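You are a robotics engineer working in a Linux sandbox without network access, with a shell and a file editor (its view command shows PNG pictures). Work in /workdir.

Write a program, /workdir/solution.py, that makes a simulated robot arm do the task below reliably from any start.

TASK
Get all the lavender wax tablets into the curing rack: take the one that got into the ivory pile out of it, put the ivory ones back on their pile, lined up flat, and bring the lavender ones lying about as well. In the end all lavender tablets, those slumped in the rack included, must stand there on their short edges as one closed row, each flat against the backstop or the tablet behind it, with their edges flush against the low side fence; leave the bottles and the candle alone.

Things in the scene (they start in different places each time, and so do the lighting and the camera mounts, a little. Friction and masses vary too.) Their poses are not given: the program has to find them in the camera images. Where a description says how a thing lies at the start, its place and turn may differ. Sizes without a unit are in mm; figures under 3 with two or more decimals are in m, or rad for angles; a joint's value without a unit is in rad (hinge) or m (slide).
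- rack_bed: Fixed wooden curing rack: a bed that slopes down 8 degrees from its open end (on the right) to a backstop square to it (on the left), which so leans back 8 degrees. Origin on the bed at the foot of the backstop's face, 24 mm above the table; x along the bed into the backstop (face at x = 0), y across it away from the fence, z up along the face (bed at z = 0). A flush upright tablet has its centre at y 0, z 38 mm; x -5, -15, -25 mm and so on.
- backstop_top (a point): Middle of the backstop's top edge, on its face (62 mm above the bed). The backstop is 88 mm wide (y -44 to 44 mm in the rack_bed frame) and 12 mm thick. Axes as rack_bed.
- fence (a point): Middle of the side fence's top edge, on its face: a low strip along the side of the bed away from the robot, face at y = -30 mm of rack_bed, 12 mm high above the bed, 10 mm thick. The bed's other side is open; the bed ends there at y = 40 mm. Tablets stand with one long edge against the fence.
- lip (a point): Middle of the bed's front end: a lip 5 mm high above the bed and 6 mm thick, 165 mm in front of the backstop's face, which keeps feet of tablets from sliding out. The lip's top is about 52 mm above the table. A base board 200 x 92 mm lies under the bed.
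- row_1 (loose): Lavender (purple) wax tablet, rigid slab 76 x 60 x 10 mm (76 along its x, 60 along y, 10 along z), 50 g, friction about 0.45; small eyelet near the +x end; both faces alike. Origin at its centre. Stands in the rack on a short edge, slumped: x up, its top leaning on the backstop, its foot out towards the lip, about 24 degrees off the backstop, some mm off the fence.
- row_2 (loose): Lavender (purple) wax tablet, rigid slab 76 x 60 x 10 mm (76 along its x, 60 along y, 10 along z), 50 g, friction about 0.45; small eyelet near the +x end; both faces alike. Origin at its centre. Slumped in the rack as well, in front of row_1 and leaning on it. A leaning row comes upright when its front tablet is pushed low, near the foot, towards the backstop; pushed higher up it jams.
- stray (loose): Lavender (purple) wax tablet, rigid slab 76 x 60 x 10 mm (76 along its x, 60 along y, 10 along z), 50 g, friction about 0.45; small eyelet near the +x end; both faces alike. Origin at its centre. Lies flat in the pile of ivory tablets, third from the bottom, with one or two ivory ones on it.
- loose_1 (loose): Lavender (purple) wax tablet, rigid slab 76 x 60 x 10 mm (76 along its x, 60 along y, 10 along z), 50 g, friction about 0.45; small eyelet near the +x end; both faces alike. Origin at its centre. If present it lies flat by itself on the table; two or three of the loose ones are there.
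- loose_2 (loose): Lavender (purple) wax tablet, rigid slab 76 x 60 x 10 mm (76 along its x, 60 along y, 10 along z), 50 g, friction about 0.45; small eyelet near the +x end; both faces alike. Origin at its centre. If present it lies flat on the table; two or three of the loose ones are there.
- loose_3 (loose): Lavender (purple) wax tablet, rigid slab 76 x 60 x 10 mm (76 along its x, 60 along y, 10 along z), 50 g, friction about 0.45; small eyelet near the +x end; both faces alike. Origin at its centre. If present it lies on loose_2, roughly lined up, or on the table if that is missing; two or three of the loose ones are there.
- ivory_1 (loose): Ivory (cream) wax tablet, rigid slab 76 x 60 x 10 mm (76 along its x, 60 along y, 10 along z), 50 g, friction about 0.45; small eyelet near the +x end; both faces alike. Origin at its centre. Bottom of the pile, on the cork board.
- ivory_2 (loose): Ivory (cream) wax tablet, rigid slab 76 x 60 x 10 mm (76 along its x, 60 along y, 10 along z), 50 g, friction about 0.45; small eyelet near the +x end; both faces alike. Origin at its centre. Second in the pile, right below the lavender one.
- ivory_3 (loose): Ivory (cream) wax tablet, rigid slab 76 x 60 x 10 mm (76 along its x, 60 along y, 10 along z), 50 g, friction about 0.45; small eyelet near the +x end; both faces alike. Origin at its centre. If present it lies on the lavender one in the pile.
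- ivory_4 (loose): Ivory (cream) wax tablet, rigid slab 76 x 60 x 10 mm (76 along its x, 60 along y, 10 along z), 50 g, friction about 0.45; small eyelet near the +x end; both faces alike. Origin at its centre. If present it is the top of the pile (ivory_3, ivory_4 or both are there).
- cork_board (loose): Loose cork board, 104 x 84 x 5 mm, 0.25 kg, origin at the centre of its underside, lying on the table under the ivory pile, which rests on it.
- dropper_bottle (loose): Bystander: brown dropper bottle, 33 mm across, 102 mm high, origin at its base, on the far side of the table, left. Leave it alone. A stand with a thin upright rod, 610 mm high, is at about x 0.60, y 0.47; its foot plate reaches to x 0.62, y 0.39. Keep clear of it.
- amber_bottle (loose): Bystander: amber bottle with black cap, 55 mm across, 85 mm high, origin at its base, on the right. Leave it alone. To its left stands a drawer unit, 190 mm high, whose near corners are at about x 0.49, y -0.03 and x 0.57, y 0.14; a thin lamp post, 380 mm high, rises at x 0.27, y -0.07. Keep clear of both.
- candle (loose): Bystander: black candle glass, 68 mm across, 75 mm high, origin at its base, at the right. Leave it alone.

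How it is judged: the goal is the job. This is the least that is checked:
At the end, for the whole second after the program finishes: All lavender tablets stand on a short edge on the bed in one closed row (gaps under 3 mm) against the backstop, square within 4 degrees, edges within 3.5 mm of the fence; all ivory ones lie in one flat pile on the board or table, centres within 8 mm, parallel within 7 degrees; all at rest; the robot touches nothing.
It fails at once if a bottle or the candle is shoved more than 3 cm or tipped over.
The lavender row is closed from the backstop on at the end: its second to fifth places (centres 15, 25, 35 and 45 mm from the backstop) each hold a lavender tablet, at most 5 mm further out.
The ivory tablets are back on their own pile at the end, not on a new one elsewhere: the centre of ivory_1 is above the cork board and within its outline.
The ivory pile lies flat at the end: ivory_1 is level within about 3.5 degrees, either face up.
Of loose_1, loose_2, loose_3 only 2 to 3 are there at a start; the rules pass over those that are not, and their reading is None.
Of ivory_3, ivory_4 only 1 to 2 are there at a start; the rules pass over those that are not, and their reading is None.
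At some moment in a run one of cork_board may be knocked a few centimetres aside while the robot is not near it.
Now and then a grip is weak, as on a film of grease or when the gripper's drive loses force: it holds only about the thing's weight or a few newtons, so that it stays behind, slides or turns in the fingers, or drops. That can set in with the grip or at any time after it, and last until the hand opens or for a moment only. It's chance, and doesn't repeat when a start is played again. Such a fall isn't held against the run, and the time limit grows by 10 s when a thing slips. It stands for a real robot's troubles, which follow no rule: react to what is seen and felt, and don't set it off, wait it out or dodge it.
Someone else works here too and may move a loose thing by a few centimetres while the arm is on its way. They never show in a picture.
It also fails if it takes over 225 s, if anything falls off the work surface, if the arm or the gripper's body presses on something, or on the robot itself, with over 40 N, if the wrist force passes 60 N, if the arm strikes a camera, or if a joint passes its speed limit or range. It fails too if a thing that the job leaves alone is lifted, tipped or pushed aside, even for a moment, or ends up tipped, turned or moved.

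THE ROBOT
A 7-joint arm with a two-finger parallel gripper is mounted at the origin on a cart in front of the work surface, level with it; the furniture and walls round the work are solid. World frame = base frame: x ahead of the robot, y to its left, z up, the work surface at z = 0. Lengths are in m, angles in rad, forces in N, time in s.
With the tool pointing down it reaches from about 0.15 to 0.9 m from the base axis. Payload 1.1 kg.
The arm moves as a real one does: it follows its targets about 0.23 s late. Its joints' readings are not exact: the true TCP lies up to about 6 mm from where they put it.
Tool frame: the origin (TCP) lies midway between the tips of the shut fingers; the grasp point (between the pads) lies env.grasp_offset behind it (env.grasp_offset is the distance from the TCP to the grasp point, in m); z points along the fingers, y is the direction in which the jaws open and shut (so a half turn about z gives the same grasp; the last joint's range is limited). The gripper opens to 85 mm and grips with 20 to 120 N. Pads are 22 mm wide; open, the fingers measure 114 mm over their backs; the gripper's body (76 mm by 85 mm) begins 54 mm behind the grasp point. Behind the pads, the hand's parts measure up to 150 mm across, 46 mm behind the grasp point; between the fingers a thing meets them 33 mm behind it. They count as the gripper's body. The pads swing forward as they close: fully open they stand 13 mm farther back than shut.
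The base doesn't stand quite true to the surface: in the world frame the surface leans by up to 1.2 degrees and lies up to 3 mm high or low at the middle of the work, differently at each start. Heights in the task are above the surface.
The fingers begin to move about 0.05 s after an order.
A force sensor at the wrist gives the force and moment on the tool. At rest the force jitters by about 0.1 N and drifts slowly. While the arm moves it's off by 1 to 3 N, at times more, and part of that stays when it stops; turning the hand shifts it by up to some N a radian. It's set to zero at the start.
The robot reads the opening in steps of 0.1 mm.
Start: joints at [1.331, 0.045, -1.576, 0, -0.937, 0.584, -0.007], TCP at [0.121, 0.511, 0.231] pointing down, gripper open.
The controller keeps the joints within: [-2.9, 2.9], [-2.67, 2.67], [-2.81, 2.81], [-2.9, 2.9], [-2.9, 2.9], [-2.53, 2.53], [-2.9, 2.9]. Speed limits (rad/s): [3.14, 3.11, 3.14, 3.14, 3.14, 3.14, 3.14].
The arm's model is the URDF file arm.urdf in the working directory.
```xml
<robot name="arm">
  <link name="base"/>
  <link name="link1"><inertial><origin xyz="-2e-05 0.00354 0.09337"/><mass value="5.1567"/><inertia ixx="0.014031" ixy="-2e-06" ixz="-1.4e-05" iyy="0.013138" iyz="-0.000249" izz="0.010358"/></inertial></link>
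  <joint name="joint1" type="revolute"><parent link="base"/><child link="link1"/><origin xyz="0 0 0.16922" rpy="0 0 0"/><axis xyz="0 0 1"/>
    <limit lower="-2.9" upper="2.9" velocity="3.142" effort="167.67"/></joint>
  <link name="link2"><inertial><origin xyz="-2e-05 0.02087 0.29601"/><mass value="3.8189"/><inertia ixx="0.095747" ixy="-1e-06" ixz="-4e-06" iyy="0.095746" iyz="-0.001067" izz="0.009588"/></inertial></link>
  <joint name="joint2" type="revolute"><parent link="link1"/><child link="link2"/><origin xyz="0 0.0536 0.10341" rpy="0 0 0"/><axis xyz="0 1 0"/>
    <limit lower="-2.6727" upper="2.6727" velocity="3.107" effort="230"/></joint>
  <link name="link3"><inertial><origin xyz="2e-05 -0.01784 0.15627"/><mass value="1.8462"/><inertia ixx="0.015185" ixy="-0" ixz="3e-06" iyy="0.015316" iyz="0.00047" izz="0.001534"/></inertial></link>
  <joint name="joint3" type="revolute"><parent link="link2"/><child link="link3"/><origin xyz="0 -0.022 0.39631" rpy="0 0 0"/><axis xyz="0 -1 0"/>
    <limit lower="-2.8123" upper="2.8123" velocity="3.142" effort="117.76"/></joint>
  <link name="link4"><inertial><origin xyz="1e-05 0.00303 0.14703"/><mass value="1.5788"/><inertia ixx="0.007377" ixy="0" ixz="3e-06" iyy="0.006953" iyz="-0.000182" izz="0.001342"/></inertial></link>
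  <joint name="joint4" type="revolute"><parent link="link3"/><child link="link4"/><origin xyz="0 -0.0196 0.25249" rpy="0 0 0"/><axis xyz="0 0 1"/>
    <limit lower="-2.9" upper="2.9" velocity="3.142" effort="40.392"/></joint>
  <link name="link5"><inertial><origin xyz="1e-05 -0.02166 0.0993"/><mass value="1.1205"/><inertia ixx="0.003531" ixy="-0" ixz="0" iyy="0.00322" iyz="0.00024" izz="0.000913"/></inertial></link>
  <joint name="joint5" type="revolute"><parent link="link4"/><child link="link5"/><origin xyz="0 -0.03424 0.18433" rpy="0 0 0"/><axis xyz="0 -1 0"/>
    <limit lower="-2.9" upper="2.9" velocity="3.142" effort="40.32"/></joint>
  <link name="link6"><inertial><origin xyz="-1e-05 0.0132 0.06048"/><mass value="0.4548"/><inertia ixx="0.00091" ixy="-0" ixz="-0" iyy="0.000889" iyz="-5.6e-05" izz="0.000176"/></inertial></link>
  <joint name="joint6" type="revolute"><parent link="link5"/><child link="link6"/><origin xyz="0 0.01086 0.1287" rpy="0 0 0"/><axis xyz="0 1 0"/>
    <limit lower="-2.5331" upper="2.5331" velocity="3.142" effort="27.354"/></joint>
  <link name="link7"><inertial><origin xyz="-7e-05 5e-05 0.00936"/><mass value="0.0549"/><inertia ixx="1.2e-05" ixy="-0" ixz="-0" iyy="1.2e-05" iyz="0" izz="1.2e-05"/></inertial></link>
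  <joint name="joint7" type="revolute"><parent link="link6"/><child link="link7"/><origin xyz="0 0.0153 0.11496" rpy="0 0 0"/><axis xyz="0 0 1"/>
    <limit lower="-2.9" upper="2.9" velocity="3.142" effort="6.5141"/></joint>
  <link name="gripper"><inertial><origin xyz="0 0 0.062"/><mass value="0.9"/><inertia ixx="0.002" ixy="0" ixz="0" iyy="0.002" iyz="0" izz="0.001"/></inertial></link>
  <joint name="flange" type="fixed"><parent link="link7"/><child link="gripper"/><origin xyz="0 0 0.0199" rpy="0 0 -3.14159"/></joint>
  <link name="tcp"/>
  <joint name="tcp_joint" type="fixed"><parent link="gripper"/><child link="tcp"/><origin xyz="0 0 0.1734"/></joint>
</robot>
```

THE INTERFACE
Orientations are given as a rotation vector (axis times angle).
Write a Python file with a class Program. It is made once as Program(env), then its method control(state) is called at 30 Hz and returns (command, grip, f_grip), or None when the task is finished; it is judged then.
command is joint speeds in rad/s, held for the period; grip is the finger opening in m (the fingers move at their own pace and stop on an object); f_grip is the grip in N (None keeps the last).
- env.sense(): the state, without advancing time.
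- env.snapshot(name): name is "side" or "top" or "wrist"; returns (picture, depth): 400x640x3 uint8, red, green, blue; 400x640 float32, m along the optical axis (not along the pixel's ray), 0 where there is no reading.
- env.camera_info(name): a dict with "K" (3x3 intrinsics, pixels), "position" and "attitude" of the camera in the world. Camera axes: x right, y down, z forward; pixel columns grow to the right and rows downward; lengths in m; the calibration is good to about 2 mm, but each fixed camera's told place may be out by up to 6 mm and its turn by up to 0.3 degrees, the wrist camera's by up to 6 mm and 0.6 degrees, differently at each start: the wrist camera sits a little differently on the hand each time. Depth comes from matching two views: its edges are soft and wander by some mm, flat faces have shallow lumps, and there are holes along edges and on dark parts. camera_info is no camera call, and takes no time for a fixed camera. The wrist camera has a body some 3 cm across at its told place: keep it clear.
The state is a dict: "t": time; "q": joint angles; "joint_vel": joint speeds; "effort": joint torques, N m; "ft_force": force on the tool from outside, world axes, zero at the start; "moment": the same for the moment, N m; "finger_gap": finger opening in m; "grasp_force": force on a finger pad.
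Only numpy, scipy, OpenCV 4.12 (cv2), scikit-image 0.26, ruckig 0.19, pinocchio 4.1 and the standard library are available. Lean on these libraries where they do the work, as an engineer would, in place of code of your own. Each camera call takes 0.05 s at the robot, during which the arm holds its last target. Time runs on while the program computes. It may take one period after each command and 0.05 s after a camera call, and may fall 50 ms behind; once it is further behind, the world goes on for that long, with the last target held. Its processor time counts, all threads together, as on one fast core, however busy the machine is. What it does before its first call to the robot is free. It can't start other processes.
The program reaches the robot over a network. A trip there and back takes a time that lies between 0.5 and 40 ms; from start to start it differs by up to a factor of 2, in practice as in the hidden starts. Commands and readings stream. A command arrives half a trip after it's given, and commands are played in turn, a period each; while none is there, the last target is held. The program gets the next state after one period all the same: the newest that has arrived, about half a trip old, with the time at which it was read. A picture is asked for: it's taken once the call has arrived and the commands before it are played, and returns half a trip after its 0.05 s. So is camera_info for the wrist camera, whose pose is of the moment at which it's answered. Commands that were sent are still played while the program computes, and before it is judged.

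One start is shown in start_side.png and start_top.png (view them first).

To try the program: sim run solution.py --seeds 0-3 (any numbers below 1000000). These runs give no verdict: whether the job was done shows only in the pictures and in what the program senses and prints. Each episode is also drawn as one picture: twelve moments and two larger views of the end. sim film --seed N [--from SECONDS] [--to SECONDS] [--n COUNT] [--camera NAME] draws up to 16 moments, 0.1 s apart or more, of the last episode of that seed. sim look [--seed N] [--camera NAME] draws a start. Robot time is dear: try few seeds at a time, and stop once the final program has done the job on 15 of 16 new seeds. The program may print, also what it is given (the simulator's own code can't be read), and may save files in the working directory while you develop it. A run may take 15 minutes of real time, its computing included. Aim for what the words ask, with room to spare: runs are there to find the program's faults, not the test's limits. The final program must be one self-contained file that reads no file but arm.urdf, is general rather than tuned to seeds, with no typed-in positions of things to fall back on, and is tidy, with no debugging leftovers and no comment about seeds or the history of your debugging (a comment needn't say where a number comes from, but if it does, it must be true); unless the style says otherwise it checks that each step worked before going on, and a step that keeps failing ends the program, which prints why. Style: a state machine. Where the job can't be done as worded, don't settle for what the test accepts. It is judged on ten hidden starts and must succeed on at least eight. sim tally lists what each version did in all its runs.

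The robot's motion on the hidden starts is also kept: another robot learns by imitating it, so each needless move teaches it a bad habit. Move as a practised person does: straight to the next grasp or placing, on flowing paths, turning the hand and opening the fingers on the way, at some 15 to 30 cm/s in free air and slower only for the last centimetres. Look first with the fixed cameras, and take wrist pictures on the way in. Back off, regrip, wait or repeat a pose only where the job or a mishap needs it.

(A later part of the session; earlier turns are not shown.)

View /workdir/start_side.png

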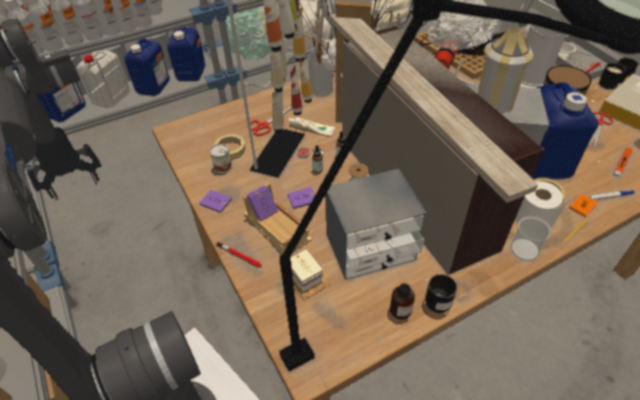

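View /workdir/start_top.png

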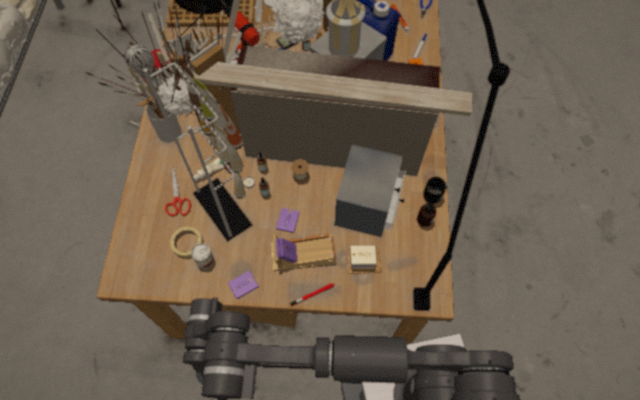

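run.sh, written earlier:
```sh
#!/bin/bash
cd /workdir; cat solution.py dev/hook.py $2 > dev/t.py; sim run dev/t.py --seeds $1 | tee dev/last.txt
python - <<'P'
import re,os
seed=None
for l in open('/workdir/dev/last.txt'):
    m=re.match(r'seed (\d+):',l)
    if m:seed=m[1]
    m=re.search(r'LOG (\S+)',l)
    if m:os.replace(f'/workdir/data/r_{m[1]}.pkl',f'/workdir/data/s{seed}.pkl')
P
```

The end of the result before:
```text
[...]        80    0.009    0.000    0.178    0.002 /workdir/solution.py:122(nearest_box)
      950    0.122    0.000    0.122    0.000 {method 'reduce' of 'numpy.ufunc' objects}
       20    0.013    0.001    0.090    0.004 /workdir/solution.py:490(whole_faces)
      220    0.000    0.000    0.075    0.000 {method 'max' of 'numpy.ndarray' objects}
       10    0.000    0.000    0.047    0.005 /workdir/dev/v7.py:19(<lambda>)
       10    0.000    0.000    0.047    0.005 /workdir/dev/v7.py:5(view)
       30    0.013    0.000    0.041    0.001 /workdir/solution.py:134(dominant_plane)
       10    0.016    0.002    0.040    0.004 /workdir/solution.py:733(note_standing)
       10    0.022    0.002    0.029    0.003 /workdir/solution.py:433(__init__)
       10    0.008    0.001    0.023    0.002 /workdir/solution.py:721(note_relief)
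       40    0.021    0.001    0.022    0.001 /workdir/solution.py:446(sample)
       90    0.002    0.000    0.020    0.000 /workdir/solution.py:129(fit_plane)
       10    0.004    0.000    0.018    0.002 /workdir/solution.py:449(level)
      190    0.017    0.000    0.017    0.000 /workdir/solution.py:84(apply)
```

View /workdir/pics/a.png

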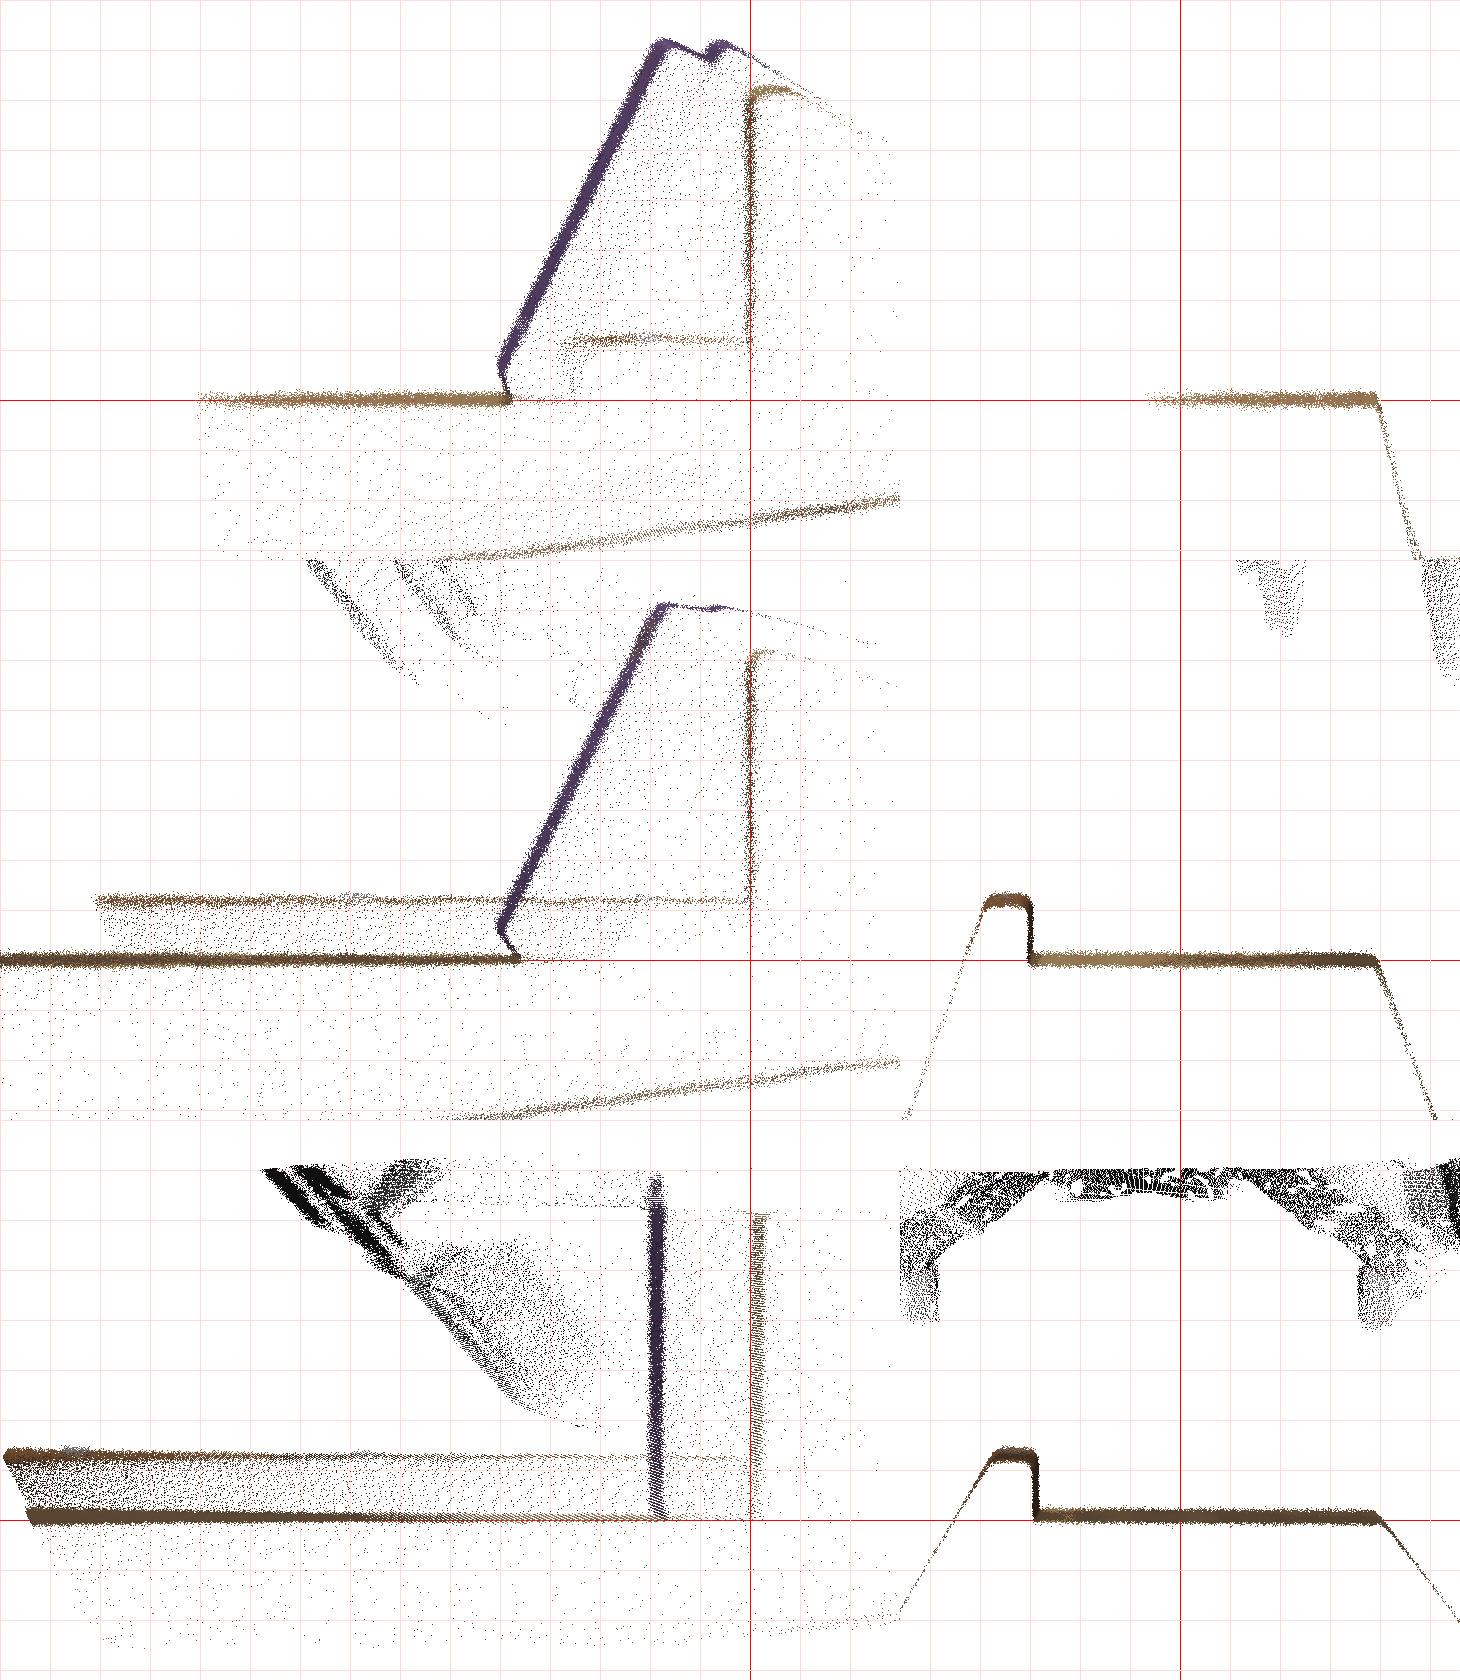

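```bash
cd /workdir; python - <<'E'
import re
s=open('solution.py').read()
def rep(a,b,n=1):
    global s
    assert s.count(a)>=1,a
    s=s.replace(a,b)
def between(a,b,new):
    global s
    i=s.index(a);j=s.index(b,i);s=s[:i]+new+s[j:]
rep("GRIP_FORCE = 60.0","GRIP_FORCE = 45.0\nSQUEEZE = 0.007                     # a grip reads up to this much narrower than what it holds")
rep("PAD_LIFT = 0.0025 ","PAD_LIFT = 0.0018 ")
between("def box_distance(","def fit_plane(",'''def nearest_box(points, corners):
    """Signed distance to the nearest of some boxes, the outward direction there, and which box it is.

    points is (N, boxes or 1, 3), each in the frame in which that box is parallel to the axes.
    """
    offset = points - corners.mean(1)
    excess = np.abs(offset) - (corners[:, 1] - corners[:, 0]) / 2
    outside = np.maximum(excess, 0)
    gap = np.sqrt(np.einsum("nba,nba->nb", outside, outside))
    deepest = np.maximum(np.maximum(excess[..., 0], excess[..., 1]), excess[..., 2])
    distance = gap + np.minimum(deepest, 0)
    which = distance.argmin(1)
    nearest = np.arange(len(points)), which
    gap = gap[nearest][:, None]
    direction = np.where(gap > 0, outside[nearest] / np.maximum(gap, 1e-9), excess[nearest] == deepest[nearest][:, None])
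    return distance[nearest], direction * np.sign(offset[nearest]), which


def thinned(points, most):
    return points[::len(points) // most + 1]


''')
rep("points = points[::max(1, len(points) // 1200)].astype(float)","points = thinned(points, 1000).astype(float)")
between("    for tolerance in tolerances:\n        local","        distance, normal, _",'''    _, y, z = apply(inv(rack), points).T
    bed = (np.abs(y) < 0.02) & (z < 0.01)
    points = np.vstack([thinned(points[bed], 350), thinned(points[~bed], 1100)])
    for tolerance in tolerances:
        local = apply(inv(rack), points)
        local = local[local[:, 2] > -0.006 - tolerance]
''')
rep("prior = np.diag([4.0, 4.0, 4.0, 4.0, 4.0, 4.0])","prior = 4 * np.eye(6)")
between("            points = view.sample(3, ~view.lavender","        pale = view.pale &",'''            scene.note_rack(view)
''')
rep('''    def note_faces(self''','''    def note_rack(self, view):
        points = view.sample(3, ~view.lavender & (view.depth < 0.45))
        points = points[self.over_rack(points, 0.02) & (points[:, 2] > 0.014)]
        x, _, z = apply(inv(view.tcp), points).T
        self.rack = fit_rack(points[(np.abs(x) > 0.022) | (z > 0.003)], self.rack,
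                             [0.008, 0.005, 0.003, 0.002, 0.0012, 0.001])

    def row_front(self, view):
        """Face of the row's front tablet if it stands on a short edge; its top need not be in view."""
        points = apply(inv(self.rack), view.sample(2, view.lavender))
        x, y, z = points.T
        points = points[(x > -0.16) & (x < 0) & (np.abs(y) < 0.06) & (z > 0.015) & (z < 0.06)]
        if len(points) < 300:
            return None
        centre, normal = dominant_plane(points, 0.0012)
        near, far = np.percentile(points[np.abs((points - centre) @ normal) < 0.0015, 1], [1, 99])
        normal = -normal * np.sign(normal[0])
        if normal[0] > -0.6 or abs(far - near - WIDTH) > 0.007:
            return None
        face = pose_from_axes(centre, -UP, normal)
        face[:3, 3] += face[:3, 1] * ((near + far) / 2 - centre[1]) / face[1, 1]
        foot = (THICK * normal[2] - face[2, 3]) / face[2, 0]
        return self.rack @ face @ pose([foot - LENGTH / 2, 0, 0])

    def note_faces(self''')
rep('''        front, lying = None, []
''','''        lying = []
''')
rep('''            elif lavender and scene.stands_in_row(face):
                front = turned_like(face, scene.slot(0))
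            elif in_workspace(face[:3, 3]) and np.linalg.norm(in_tool[:3, 3]) < 0.4:
''','''            elif in_workspace(face[:3, 3]) and np.linalg.norm(in_tool[:3, 3]) < 0.4 and not scene.stands_in_row(face):
''')
rep("        return front\n","        return scene.row_front(view) if rack and not self.load else None\n")
rep("front = self.look(anywhere=True)","front = self.look(rack=scene.over_rack(self.lost_at[None], 0.04)[0], anywhere=True)")
rep('''        self.row_foot = 0.0         # how far the front tablet's foot reaches out, in the rack frame
''','''        self.row_foot = 0.0         # where the front tablet's foot is in the rack frame: how far out
        self.row_side = 0.003       # and how far off the fence
''')
rep('''    def row_front(self''','''    def note_foot(self, front):
        self.row_foot, self.row_side, _ = apply(inv(self.rack) @ front, np.array([LENGTH / 2, 0, 0]))

    def row_front(self''')
rep("if np.linalg.norm(change) > BUMP_FORCE and i > 8:","if min(np.linalg.norm(change), np.linalg.norm(self.forces[-1])) > BUMP_FORCE and i > 8:")
rep("self.load and self.state[\"finger_gap\"] < self.load.width - 0.006","self.load and not self.gripping(self.load.width)")
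rep("self.load and self.state[\"finger_gap\"] > self.load.width - 0.006","self.load and self.gripping(self.load.width)")
rep('''    def force_change(''','''    def gripping(self, width):
        return -SQUEEZE < self.state["finger_gap"] - width < 0.003

    def force_change(''')
between("    def tidy_row(","    def choose(",'''    def tidy_row(self):
        """Push the row upright at its foot with the fingertips."""
        scene, obstacles, gap = self.scene, self.scene.obstacles(), 0.03
        foot, end = scene.row_foot, 0.008 - scene.row * THICK

        def at(x, z, opening=gap):
            return scene.rack @ hand_in_rack(self.push_lean, opening, x, 0.002, z)

        def aim(_):
            front = self.look(rack=True)
            if front is not None:
                scene.note_foot(front)
            return at(end, 0.003)

        for self.push_lean in PUSH_LEANS:
            approach = [at(foot - 0.026, 0.035), at(foot - 0.014, 0.006), at(foot - 0.006, 0.003), at(foot, 0.003),
                        at(end, 0.003)]
            if self.tcp()[2, 3] > 0.15:
                approach.insert(0, at(foot - 0.04, 0.09))
            found = self.arm.posture(approach[-1], obstacles)
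            clear = found and obstacles.clearance(approach[-4], hand_balls(gap)) > 0
            path = self.route(approach, found[0], obstacles, gap) if clear else None
            if path is not None:
                break
        else:
            raise Mishap("no clear way to the row", None)
        creep = end - foot
        touched = yield from self.follow(path, aim, creep + np.array([0.14, 0.08, 0.03]), scene.rack[:3, 0],
                                         creep, 0.025, gap)
        self.way_out = scene.rack[:3, :3] @ [-0.025, 0, 0.025]
        if not touched:
            raise Mishap("the row gave way", "check_row")
        scene.row_foot = (inv(scene.rack) @ self.tcp())[0, 3] - hand_in_rack(self.push_lean, gap, 0, 0, 0)[0, 3]
        self.way_out = None
        yield from self.slide(at(scene.row_foot - 0.005, 0.005), at(scene.row_foot - 0.006, 0.015))
        return "flush_row"

    def flush_row(self):
        """Straddle the row's front tablets and push them against the fence with one pad."""
        scene = self.scene
        side, flush = max(0.002, scene.row_side), (WIDTH - OPEN) / 2
        reach = min(-0.003, scene.row_foot + 0.024)

        def at(x, y, z=0.015):
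            return scene.rack @ hand_in_rack(self.push_lean, OPEN, x, y, z)

        yield from self.set_fingers(OPEN, within=0.012)
        touched = yield from self.slide(at(scene.row_foot - 0.004, side, 0.017), at(reach - 0.002, side), at(reach, side - 0.002),
                                        at(reach, flush + 0.005), at(reach, flush - 0.004),
                                        touch=-scene.rack[:3, 1], creep=0.008)
        self.way_out = scene.rack[:3, :3] @ [-0.03, 0.008, 0.02]
        if not touched:
            raise Mishap("the row did not reach the fence", "check_row")
        return "check_row"

    def check_row(self):
        """See that the front tablet stands upright and flush, and how long the row is."""
        scene = self.scene
        yield from self.wait(0.1)
        front = self.look(rack=True)
        if front is None:
            self.lost_at = scene.slot(scene.row + 3)[:3, 3]
            raise Mishap("no tablet stands at the front of the row", "search")
        self.note_row(front)
        self.report(f"{scene.row} tablets stand in the row")
        return "choose"

    def note_row(self, front):
        """Count the row from its front face; raise unless it is closed and flush."""
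        scene = self.scene
        scene.note_foot(front)
        count = max(1, round(-scene.row_foot / THICK))
        tilt = apart(front, scene.slot(count))[1]
        if tilt > np.radians(2.5) or abs(scene.row_foot + count * THICK) > 0.003 or scene.row_side > 0.0022:
            raise Mishap("the row is not closed and flush", "tidy_row")
        scene.row = count

''')
rep("self.load = self.target = self.lost_at = None","self.load = self.target = self.lost_at = self.push_lean = None")
rep("def set_fingers(self, gap):","def set_fingers(self, gap, within=0.001):")
rep('abs(self.state["finger_gap"] - gap) < 0.001','abs(self.state["finger_gap"] - gap) < within')
between("        for _, grasp, posture in self.grasps(","        else:\n            raise Mishap(\"no clear grasp\"",'''        for _, grasp, posture in self.grasps(stack, layers, obstacles):
            goal = grasp.tcp(stack.face)
            back = unit(0.7 * stack.face[:3, 2] - goal[:3, 2])
            path = self.route([shifted(goal, d * back) for d in (0.1, 0.06, 0.025, 0)], posture, obstacles, grasp.opening)
            if path is not None:
                break
''')
rep("if last and stack.seen < started:","if last and stack.seen < self.state[\"t\"]:")
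between("        yield from self.follow(path, aim, (0.2, 0.11, 0.045), gap","        self.load = grasp.load",'''        yield from self.follow(path, aim, (0.13, 0.075, 0.035), gap=grasp.opening)
        self.way_out = 0.035 * back
        self.look()
        shift, turn = apart(grasp.tcp(stack.face), self.arm.tcp(self.q))
        if shift > 0.005 or turn > 0.1:
            raise Mishap("the tablet lies elsewhere")
        self.q = self.arm.nearby(self.q, grasp.tcp(stack.face))
        yield from self.settle()
        yield from self.set_fingers(grasp.width - 2.5 * SQUEEZE)
        if not self.gripping(grasp.width):
            yield from self.set_fingers(grasp.opening)
            raise Mishap("the fingers did not close on the tablet", "search")

''')
rep("self.arm.tcp(self.q))[0] < 0.001:","self.arm.tcp(self.q))[0] < 0.002:")
between("    def route(","    def slide(",'''    def route(self, approach, posture, obstacles, gap=None):
        """A clear path that ends along the TCP poses of approach, or along fewer of them where room is short.

        posture reaches the last of the poses.
        """
        head, hand = [self.q], self.hand(gap)
        here = self.arm.tcp(self.q)
        if self.way_out is not None:
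            for share in (0.4, 1.0):
                head.append(self.arm.nearby(head[-1], shifted(here, share * self.way_out)))
        tail = [posture]
        for goal in approach[-2::-1]:
            q = self.arm.nearby(tail[0], goal)
            lead_in = apart(goal, approach[-1])[0]
            if lead_in > 0.045:
                room = self.arm.clearances(self.arm.frames([q]), obstacles, hand)[0].min()
                if room < 0.008 or not self.arm.within_limits(q) or lead_in > apart(here, approach[-1])[0]:
                    break
            tail.insert(0, q)
        return self.arm.path(head, tail, obstacles, hand)

''')
rep('''            if self.tcp()[2, 3] > 0.15:
                approach.insert(0, at(foot - 0.04, 0.09))
''','')
rep('''approach = [at(foot - 0.026, 0.035), at(foot - 0.014, 0.006), at(foot - 0.006, 0.003), at(foot, 0.003),
                        at(end, 0.003)]''','''approach = [at(foot - 0.04, 0.09), at(foot - 0.026, 0.035), at(foot - 0.014, 0.006),
                        at(foot - 0.006, 0.003), at(foot, 0.003), at(end, 0.003)]''')
rep("            if lead_in > 0.045:\n","            if lead_in > 0.045 and goal[2, 3] > approach[-1][2, 3] + 0.02:\n")
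rep("load.face, 0.004, WIDTH + 0.012","load.face, 0.006, WIDTH + 0.012")
rep("(0.2, 0.11, 0.05), scene.rack[:3, 0], overrun + 0.004)","(0.16, 0.08, 0.035), scene.rack[:3, 0], overrun + 0.004)")
open('solution.py','w').write(s)
E
time dev/run.sh 6
```

```text
seed 6: ran (34.48 s, 0.16 s of it while the program computed)
  peaks (forces smoothed over 0.04 s; joint_speed as a share of its limit): {'wrist_N': 30.6, 'joint_speed': 0.53}; upsets: ['cork_board knocked at 6.9 s']
  printed:
          row front [-20.4  -0.1  38. ] tilt 0.2
       6.8 s  2 tablets stand in the row
       9.8 s  holding 1 lavender
      10.4 s  stand: the tablet slipped out of the hand
      14.3 s  holding 1 lavender
      17.7 s  the row was not felt
          row front [-22.1   0.5  38.5] tilt 3.2
      17.8 s  check_row: the row is not closed and flush
      19.5 s  tidy_row: the row gave way
      19.6 s  check_row: no tablet stands at the front of the row
          row front [-22.    0.4  38.5] tilt 3.1
      21.0 s  search: the row is not closed and flush
      22.9 s  tidy_row: the row gave way
      23.0 s  check_row: no tablet stands at the front of the row
          row front [-21.7   0.5  38.5] tilt 2.9
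      24.5 s  search: the row is not closed and flush
      26.4 s  tidy_row: the row gave way
      26.5 s  check_row: no tablet stands at the front of the row
          row front [-21.5   0.   38.4] tilt 2.6
      27.9 s  search: the row is not closed and flush
      29.8 s  tidy_row: the row gave way
      29.9 s  check_row: no tablet stands at the front of the row
          row front [-22.   -0.   38.3] tilt 2.1
      31.3 s  search: the row is not closed and flush
      33.2 s  tidy_row: the row gave way
      33.2 s  giving up in tidy_row: the row gave way
    LOG 49_33_90188
seed 6 drawn, picture: /workdir/pics/film_29_6.png
1 run

real	2m45.837s
user	0m0.091s
sys	0m0.053s
```

```bash
cd /workdir; python dev/lg.py 6 4.6 6.9 r 2;python dev/lg.py 6 9.2 10.6 w; python dev/lg.py 6 13.9 15 w 2; python dev/lg.py 6 6.5 17.9 p
```

View /workdir/pics/a.png

```text
4.62 tidy_row  [-26.7  -0.3   9.4] [-25.9  -0.5   9.1] [-32.4   6.5  12.9] 30.1 15.3 0ms
4.68 tidy_row  [-28.2  -0.   10.2] [-25.9  -0.6   9.1] [-29.4   8.1  11.6] 30.1 13.7 0ms
4.75 tidy_row  [-30.2   0.4  12.7] [-26.   -0.6   9.1] [-24.7   8.8  10.8] 30.1 11.4 0ms
4.82 tidy_row  [-31.4   0.6  15.7] [-26.4  -0.8   9.3] [-3.2  1.9 -1.7] 30.1 1.0 0ms
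4.88 tidy_row  [-31.9   0.7  18.3] [-27.1  -1.9  11. ] [-0.6  0.1 -1.1] 29.9 0.0 0ms
4.95 tidy_row  [-32.2   0.7  19.9] [-27.9  -1.4  14.1] [-1.   0.8 -0.5] 29.9 0.0 0ms
5.02 tidy_row  [-32.2   0.7  20.5] [-29.2  -0.4  16.9] [-0.9  0.8  0. ] 29.9 0.0 0ms
5.08 tidy_row  [-32.3   0.7  20.6] [-30.3   0.   18.9] [-1.6  0.4 -0.7] 29.9 0.0 0ms
5.15 flush_row [-32.3   0.7  20.6] [-31.    0.2  20.1] [-1.1  0.5 -1.1] 29.9 0.0 0ms
5.22 flush_row [-32.3   0.7  20.6] [-31.4   0.2  20.6] [-1.3  0.9 -0.9] 31.4 0.0 0ms
5.28 flush_row [-32.3   0.7  20.6] [-31.7   0.1  20.8] [-1.5  0.8 -0.6] 40.7 0.0 0ms
5.35 flush_row [-32.3   0.7  20.6] [-31.9   0.1  20.9] [-1.4  0.8 -0.8] 50.7 0.0 0ms
5.42 flush_row [-32.3   0.7  20.6] [-32.    0.1  21. ] [-1.4  1.  -0.7] 60.4 0.0 0ms
5.48 flush_row [-32.3   0.7  20.6] [-32.1   0.1  21. ] [-1.4  0.7 -0.4] 69.9 0.0 0ms
5.55 flush_row [-32.1   0.7  20.5] [-32.1   0.1  21.1] [-1.4  0.9 -0.2] 79.0 0.0 1ms
5.62 flush_row [-31.2   0.9  19.9] [-32.2   0.1  21.2] [-1.2  0.7 -0.2] 84.8 0.0 0ms
5.68 flush_row [-28.7   1.3  18.4] [-32.2   0.   21.2] [-1.5  0.8 -0.5] 85.0 0.0 0ms
5.75 flush_row [-23.    2.   15.6] [-32.1   0.1  21.2] [-1.7  0.8 -0.5] 85.0 0.0 0ms
5.82 flush_row [-14.7   2.4  13. ] [-30.7   1.   20.9] [-2.4  1.7  0.1] 85.0 0.0 0ms
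5.88 flush_row [-8.   2.2 12. ] [-26.1   1.   18.8] [-1.6 -0.3 -0.8] 85.0 0.0 0ms
5.95 flush_row [-3.4  1.1 11.6] [-18.3   1.3  16.2] [-0.5  0.4 -0.1] 85.0 0.0 0ms
6.02 flush_row [-2.4 -2.2 11.6] [-10.7   2.1  14.2] [-1.7  1.5 -0.9] 85.0 0.0 1ms
6.08 flush_row [-2.2 -5.1 11.6] [-5.3  1.7 12.9] [-1.5  1.5  1.1] 85.0 0.0 0ms
6.15 flush_row [-2.2 -7.3 11.6] [-2.9 -1.  12.4] [-0.7  1.  -0.6] 85.0 0.0 0ms
6.22 flush_row [-2.2 -8.8 11.6] [-2.1 -4.9 12.4] [-1.   0.9  0.4] 85.0 0.0 0ms
6.28 flush_row [ -2.2 -10.   11.6] [-1.4 -7.7 12.5] [-1.5  0.8  0.6] 85.0 0.1 0ms
6.35 flush_row [ -2.2 -11.1  11.6] [-1.  -9.1 12.6] [-1.   1.  -0.4] 85.0 0.1 0ms
6.42 flush_row [ -2.2 -12.1  11.6] [-0.8 -9.9 12.7] [-1.3  1.4 -0.6] 85.0 0.2 0ms
6.48 flush_row [ -2.2 -13.1  11.6] [ -0.9 -11.   12.7] [-1.1  1.3 -1.2] 85.0 0.2 0ms
6.55 flush_row [ -2.2 -14.1  11.6] [ -1.  -12.2  12.7] [-1.8  1.5 -0.9] 85.0 0.2 0ms
6.62 flush_row [ -2.2 -15.1  11.6] [ -1.1 -13.   12.8] [-1.1  3.1 -0.9] 85.0 1.1 0ms
6.68 flush_row [ -2.2 -16.1  11.6] [ -1.  -13.   12.7] [-1.1  5.3  0.7] 85.0 2.4 0ms
6.75 check_row [ -1.  -12.9  12.6] [ -0.9 -12.9  12.6] [-1.   8.1  2.6] 85.0 3.8 0ms
6.82 pick      [ -1.  -12.9  12.6] [ -0.7 -12.9  12.5] [-1.3  8.5  3.2] 85.0 4.1 253ms
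9.20 pick      [480.8 478.   21.7] [479.2 471.9  32.6] [ 0.1 -1.1  1.7] 76.1 0.0 0ms
9.23 pick      [481.6 478.9  19.9] [479.7 473.5  29.9] [ 0.  -1.8  0.8] 76.1 0.0 0ms
9.27 pick      [482.2 479.6  18.5] [480.1 475.   27.4] [ 0.2 -1.  -0.1] 76.1 0.0 0ms
9.30 pick      [482.7 480.1  17.4] [480.7 476.3  25.2] [ 1.  -0.4  1.1] 76.1 0.0 0ms
9.33 pick      [483.  480.5  16.6] [481.3 477.5  23.3] [ 1.  -0.6  0.3] 76.1 0.0 0ms
9.37 pick      [483.2 480.7  16.2] [481.9 478.5  21.7] [ 1.1 -0.4  0.5] 76.1 0.0 0ms
9.40 pick      [483.2 480.8  16. ] [482.5 479.3  20.2] [ 0.9 -0.5  0.2] 76.1 0.0 0ms
9.43 pick      [483.3 480.8  15.9] [482.9 479.8  19.1] [ 0.5 -0.2  0.3] 76.1 0.0 0ms
9.47 pick      [483.3 480.8  15.9] [483.3 480.2  18.2] [ 0.1 -0.4  0.6] 76.1 0.0 0ms
9.50 pick      [484.5 480.8  16.3] [483.5 480.5  17.6] [ 0.1 -0.7  0.5] 76.1 0.0 79ms
9.58 pick      [484.5 480.8  16.3] [483.8 480.8  17.1] [ 0.3 -0.4  1. ] 76.1 0.0 0ms
9.62 pick      [484.5 480.8  16.3] [483.9 480.9  17.1] [ 0.2 -0.4  1.1] 74.6 0.0 0ms
9.65 pick      [484.5 480.8  16.3] [484.2 481.   17.4] [ 0.4 -0.1  0.7] 70.2 0.0 0ms
9.68 pick      [484.5 480.8  16.3] [484.7 481.2  17.7] [ 0.1 -0.2  0.9] 65.6 0.0 0ms
9.72 pick      [484.5 480.8  16.3] [485.  481.4  18. ] [ 0.1 -0.4  0.5] 60.7 0.0 0ms
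9.75 pick      [484.5 480.8  16.3] [485.3 481.8  18.5] [ 1.2 -0.4  1.8] 57.4 47.1 0ms
9.78 stand     [484.5 480.8  16.3] [485.5 481.9  18.6] [0.6 0.2 1.1] 57.2 47.8 156ms
9.82 stand     [484.5 480.8  16.5] [485.5 481.9  18.5] [-0.4 -0.7  2.5] 57.1 47.9 0ms
9.85 stand     [484.5 480.8  16.9] [485.5 481.9  18.5] [-0.8 -1.   3.7] 57.1 48.1 0ms
9.88 stand     [484.5 480.8  17.8] [485.5 481.9  18.5] [-0.7 -1.3  3.8] 57.1 48.1 0ms
9.92 stand     [484.6 480.8  19.3] [485.5 481.9  18.5] [-0.9 -1.2  3.5] 57.1 48.1 0ms
9.95 stand     [484.6 480.8  21.3] [485.5 481.9  18.5] [-1.2 -0.9  3.9] 57.1 48.1 0ms
9.98 stand     [484.8 480.7  24.1] [485.5 481.7  18.4] [0.2 0.5 0.8] 58.1 28.0 0ms
10.02 stand     [485.2 480.5  27.8] [485.5 481.4  18.1] [0.2 0.4 0.5] 59.6 7.9 0ms
10.05 stand     [486.2 480.   32.6] [485.5 481.   18.2] [-0.2  0.2  0.1] 59.9 3.5 0ms
10.08 stand     [488.6 478.6  38.5] [485.8 480.5  19.3] [-0.5  0.3  1. ] 59.9 2.7 0ms
10.12 stand     [492.4 476.3  45. ] [486.3 480.2  21.6] [-0.3 -0.2  0.4] 59.7 1.1 1ms
10.15 stand     [497.3 473.1  51.7] [487.  479.9  24.9] [ 0.6 -0.2  1. ] 57.2 0.0 0ms
10.18 stand     [502.1 469.7  57.3] [488.3 479.2  29. ] [ 0.  -0.3  0.4] 52.3 0.0 1ms
10.22 stand     [506.  466.7  61.7] [490.2 477.7  33.8] [-0.4 -0.   1.6] 47.3 0.0 0ms
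10.25 stand     [509.  464.2  65.1] [492.8 475.2  38.9] [-0.   0.   1.1] 43.2 0.0 0ms
10.28 stand     [511.3 462.2  67.6] [496.3 472.4  44.4] [-0.3 -0.5  1. ] 42.6 0.0 0ms
10.32 stand     [512.6 461.   69.1] [500.3 469.7  50.1] [-0.7 -1.3  0.9] 42.5 0.0 0ms
10.35 stand     [513.1 460.5  69.7] [504.1 467.3  55.5] [-0.3  0.6  0.1] 42.5 0.0 0ms
10.38 recover   [513.1 460.5  69.7] [507.4 465.4  60.2] [-0.8 -1.   0.3] 42.5 0.0 0ms
10.42 search    [513.1 460.5  69.7] [510.  463.8  63.9] [-0.9 -0.2  1. ] 42.5 0.0 102ms
10.45 search    [513.1 460.5  69.8] [511.8 462.7  66.5] [0.6 0.2 1.1] 42.5 0.0 0ms
10.48 search    [513.1 460.5  70.2] [512.8 462.   68. ] [0.6 0.8 1.4] 42.5 0.0 0ms
10.52 search    [513.  460.5  71. ] [513.3 461.4  68.7] [0.6 0.1 1.2] 42.5 0.0 0ms
10.55 search    [513.  460.5  72.3] [513.4 460.9  68.8] [0.5 0.  1. ] 42.5 0.0 0ms
10.58 search    [512.9 460.5  74.2] [513.4 460.5  68.8] [ 0.2 -0.7  1. ] 42.5 0.0 0ms
13.92 pick      [484.6 479.8  15.9] [484.1 478.4  17.8] [-0.1 -0.6  0.4] 76.1 0.0 0ms
13.98 pick      [485.7 479.2  16.3] [484.7 479.2  16.8] [-0.1  0.2  0.4] 76.1 0.0 62ms
14.10 pick      [485.7 479.2  16.3] [485.  479.9  16.8] [-0.6 -0.2  0.7] 74.6 0.0 0ms
14.17 pick      [485.7 479.2  16.3] [485.8 480.   17.5] [ 0.1 -0.2  1.6] 65.6 0.0 0ms
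14.23 pick      [485.7 479.2  16.3] [486.4 480.3  18.1] [1.  1.  2.1] 57.5 47.4 0ms
14.30 stand     [485.7 479.2  16.5] [486.4 480.3  18.1] [-0.3 -0.1  1.4] 57.4 47.9 0ms
14.37 stand     [485.7 479.3  17.8] [486.4 480.3  18.1] [-0.3 -0.1  2.4] 57.4 48.0 0ms
14.43 stand     [485.7 479.2  21.3] [486.4 480.3  18.1] [-0.2  0.2  2.1] 57.4 48.0 0ms
14.50 stand     [486.2 479.   27.8] [486.3 480.3  18.2] [ 0.8 -0.7  0.9] 57.4 47.9 0ms
14.57 stand     [489.6 477.1  38.5] [486.5 480.2  20.2] [-0.3 -0.6 -0.6] 58.8 22.4 0ms
14.63 stand     [498.4 471.7  51.7] [488.1 479.3  25.9] [ 0.4  0.  -1.3] 59.0 19.2 1ms
14.70 stand     [509.7 463.5  64.6] [491.4 476.9  34.8] [ 1.6 -0.9  0.2] 59.0 18.8 0ms
14.77 stand     [520.4 453.5  76.6] [497.8 471.   45.3] [-1.8  0.2 -1. ] 59.0 18.8 0ms
14.83 stand     [530.1 442.   87.8] [507.7 463.4  57.6] [-0.2 -0.8  0.3] 59.0 18.8 0ms
14.90 stand     [538.4 429.5  98.2] [518.6 454.3  70.4] [-1.4 -0.3  0.4] 59.0 18.8 0ms
14.97 stand     [546.  416.  107.9] [528.8 443.6  82.3] [-0.9 -1.7  0. ] 59.0 18.8 0ms
6.8 check_row [491.2 325.7  21.8] [83.5  7.9  0.6] [] False
8.5 pick [491.2 325.7  21.8] [83.5  7.9  0.6] [] False
8.8 pick [491.2 325.7  21.8] [83.5  7.9  0.6] [([475.9, 471.8, 18.4], 54.7, 20.0)] False
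9.0 pick [491.2 325.7  21.8] [83.5  7.9  0.6] [([476.9, 471.8, 18.9], 54.5, 20.0)] False
9.5 pick [491.2 325.7  21.8] [83.5  7.9  0.6] [([478.2, 471.8, 19.2], 54.4, 20.0)] False
11.9 search [491.2 325.7  21.8] [83.5  7.9  0.6] [([484.0, 471.4, 18.8], 53.3, 19.9), ([570.9, 267.0, 7.0], 0.1, 9.8)] False
12.7 pick [491.2 325.7  21.8] [83.5  7.9  0.6] [] False
13.2 pick [491.2 325.7  21.8] [83.5  7.9  0.6] [([477.3, 470.6, 18.5], 53.8, 20.0)] False
13.4 pick [491.2 325.7  21.8] [83.5  7.9  0.6] [([478.2, 470.8, 18.8], 54.5, 20.0)] False
14.0 pick [491.2 325.7  21.8] [83.5  7.9  0.6] [([479.3, 470.2, 19.2], 54.5, 20.0)] False
15.4 stand [491.2 325.7  21.8] [83.5  7.9  0.6] [([655.7, 195.7, 6.0], 147.3, 9.9), ([571.3, 266.5, 7.7], 0.4, 9.9)] (array([ -6.,   0., -10.]), 52.2)
15.8 stand [491.2 325.7  21.8] [83.5  7.9  0.6] [([573.0, 263.3, 8.5], -0.1, 9.9)] (array([ -6.,   0., -10.]), 52.1)
16.0 stand [492.6 325.9  22.7] [83.3  7.7  0.5] [([572.7, 260.9, 7.8], -0.5, 9.9)] (array([ -6.,   0., -10.]), 52.1)
17.8 check_row [492.  325.3  22.2] [83.3  7.9  0.4] [] False
```

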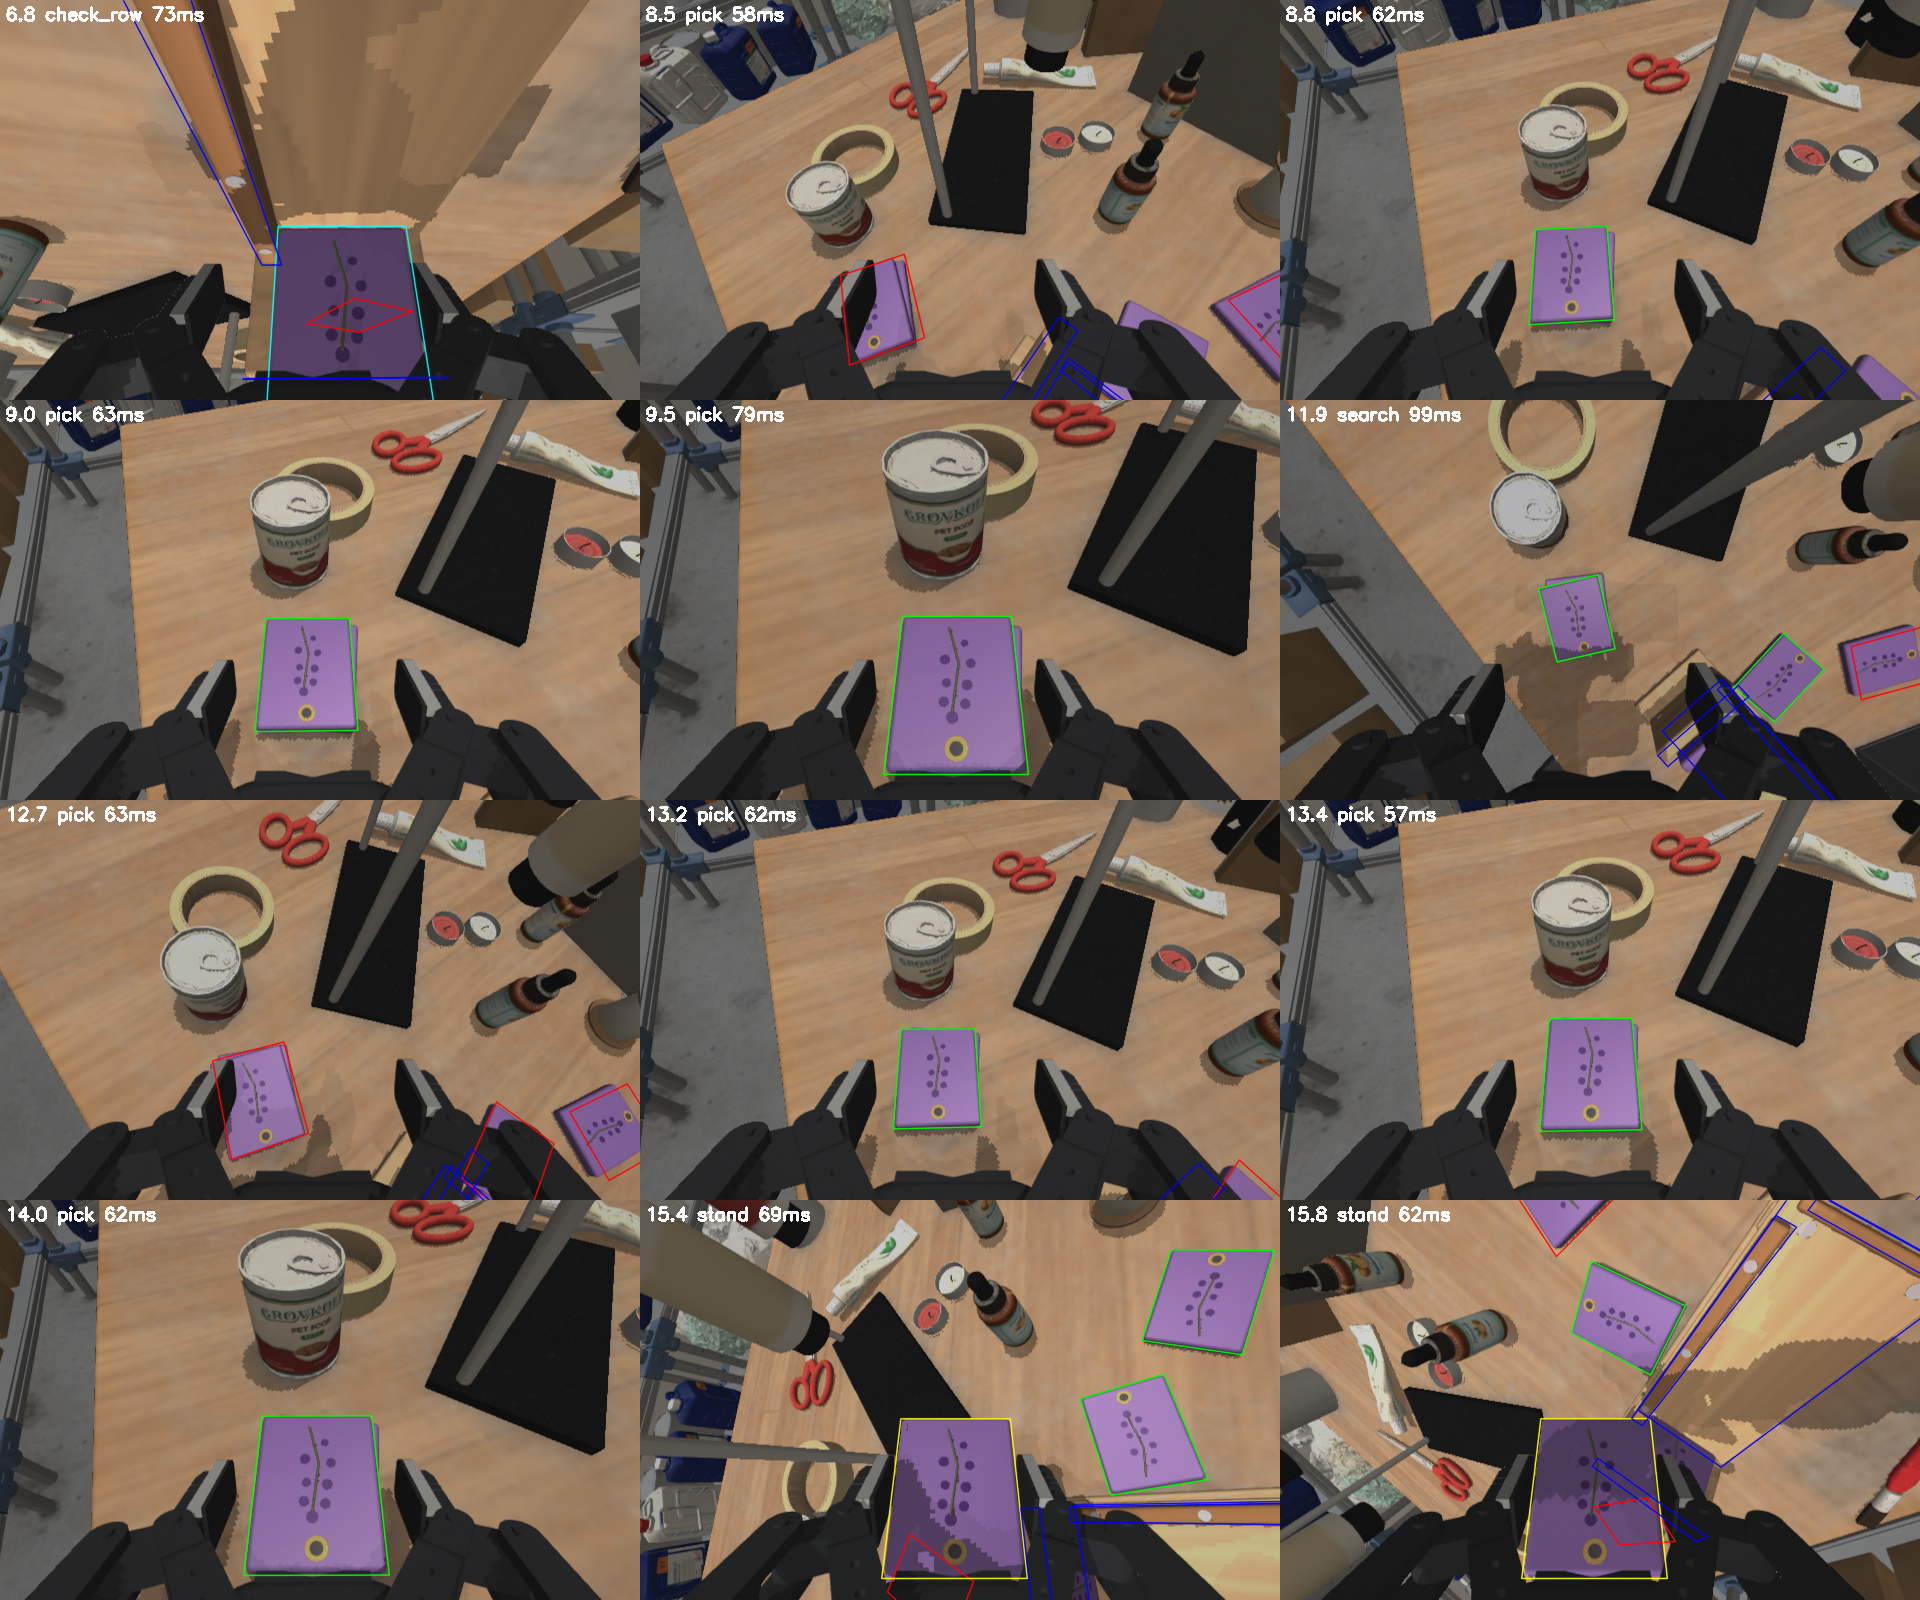

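```bash
cd /workdir; python dev/lg.py 6 15 17.9 r 3; sim film --seed 6 --from 6.8 --to 8.3 --n 12 --camera wrist
```

```text
15.03 stand     [ 68.9 -50.7 105.4] [100.9 -31.6  85.8] [-1.9  0.8  2.6] 59.0 18.8 0ms
15.13 stand     [ 44.4 -61.5 113. ] [ 81.1 -44.9  98.2] [ 2.1 -0.4  0.3] 59.0 18.8 0ms
15.23 stand     [ 17.7 -67.9 116.5] [ 57.8 -57.1 107.6] [ 0.4 -0.9  0.5] 59.0 18.8 0ms
15.33 stand     [ -8.5 -67.6 115.3] [ 31.7 -66.2 112.9] [-2.   0.2 -0.1] 59.0 18.8 0ms
15.49 stand     [-28.5 -59.3 109.2] [ -7.9 -69.1 113.8] [-2.7 -0.6 -1.2] 59.0 18.8 0ms
15.59 stand     [-42.3 -43.9  97.7] [-23.8 -64.1 111.5] [-0.3 -1.7 -1.3] 59.0 18.8 0ms
15.69 stand     [-51.2 -23.1  81.6] [-37.3 -52.8 105.4] [-0.7 -0.9  0.5] 59.0 18.8 0ms
15.84 stand     [-54.   -3.3  66.4] [-51.7 -26.4  83.8] [-3.8  0.  -2.4] 59.0 18.8 0ms
15.94 stand     [-50.1   4.7  53.3] [-55.5 -10.7  71.3] [-3.3  2.8 -0.8] 59.0 18.8 0ms
16.04 stand     [-44.6   5.1  41.2] [-53.8  -4.2  61.9] [-2.2  1.5  0.6] 59.0 18.8 90ms
16.19 stand     [-40.5   4.   34.1] [-46.9   1.5  44.5] [-2.7  0.4 -1.3] 59.0 18.8 0ms
16.29 stand     [-37.1   2.7  30.4] [-43.    2.9  36.9] [-2.6  1.  -2.1] 59.0 18.8 0ms
16.39 stand     [-34.6   1.4  29.1] [-39.1   2.2  32.9] [-1.9  0.2 -1.1] 59.0 18.8 0ms
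16.49 stand     [-32.8   0.9  28.6] [-36.1   2.3  29.9] [-0.8  0.1 -1. ] 59.0 18.8 0ms
16.59 stand     [-31.2   0.6  28.4] [-34.1   3.   27.9] [-0.9  0.3 -1.8] 59.0 18.8 0ms
16.69 stand     [-29.8   0.4  28.4] [-32.4   2.4  27.6] [-1.6 -0.1 -1.5] 59.0 18.8 1ms
16.79 stand     [-28.3   0.2  28.3] [-30.7   1.   28.3] [-1.6  0.2 -1.1] 59.0 18.8 0ms
16.89 stand     [-26.8   0.2  28.3] [-29.1   0.2  28.7] [-1.1  0.3 -0.6] 59.0 18.8 0ms
16.99 stand     [-25.3   0.1  28.3] [-27.6  -0.1  28.8] [-1.7  0.7 -1.2] 59.0 18.8 0ms
17.09 stand     [-23.8   0.1  28.3] [-26.   -0.2  28.9] [-1.2  0.8 -0.5] 59.0 18.8 0ms
17.19 stand     [-22.8   0.1  28.3] [-24.5  -0.2  28.8] [-1.4  1.  -1.2] 59.0 18.8 0ms
17.29 stand     [-22.6   0.1  28.3] [-23.2  -0.2  28.9] [-1.2  1.8 -1.2] 59.0 18.7 0ms
17.39 stand     [-22.6   0.1  28.3] [-22.6  -0.2  28.9] [-0.8  1.3 -1.1] 59.0 18.6 0ms
17.49 stand     [-22.6   0.1  28.3] [-22.5  -0.2  28.9] [-1.1  1.1 -1. ] 59.0 18.6 0ms
17.59 stand     [-22.6   0.1  28.3] [-22.5  -0.2  28.9] [-1.2  1.1 -0.6] 60.3 0.0 0ms
17.69 check_row [-22.6   0.1  28.3] [-22.5  -1.   29.1] [-1.   0.9 -0.7] 71.7 0.0 0ms
17.79 tidy_row  [-22.6   0.1  28.3] [-22.5  -1.1  29.2] [-1.2  0.7 -0.7] 72.0 0.0 177ms
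picture: /workdir/pics/part_0_6.png
```

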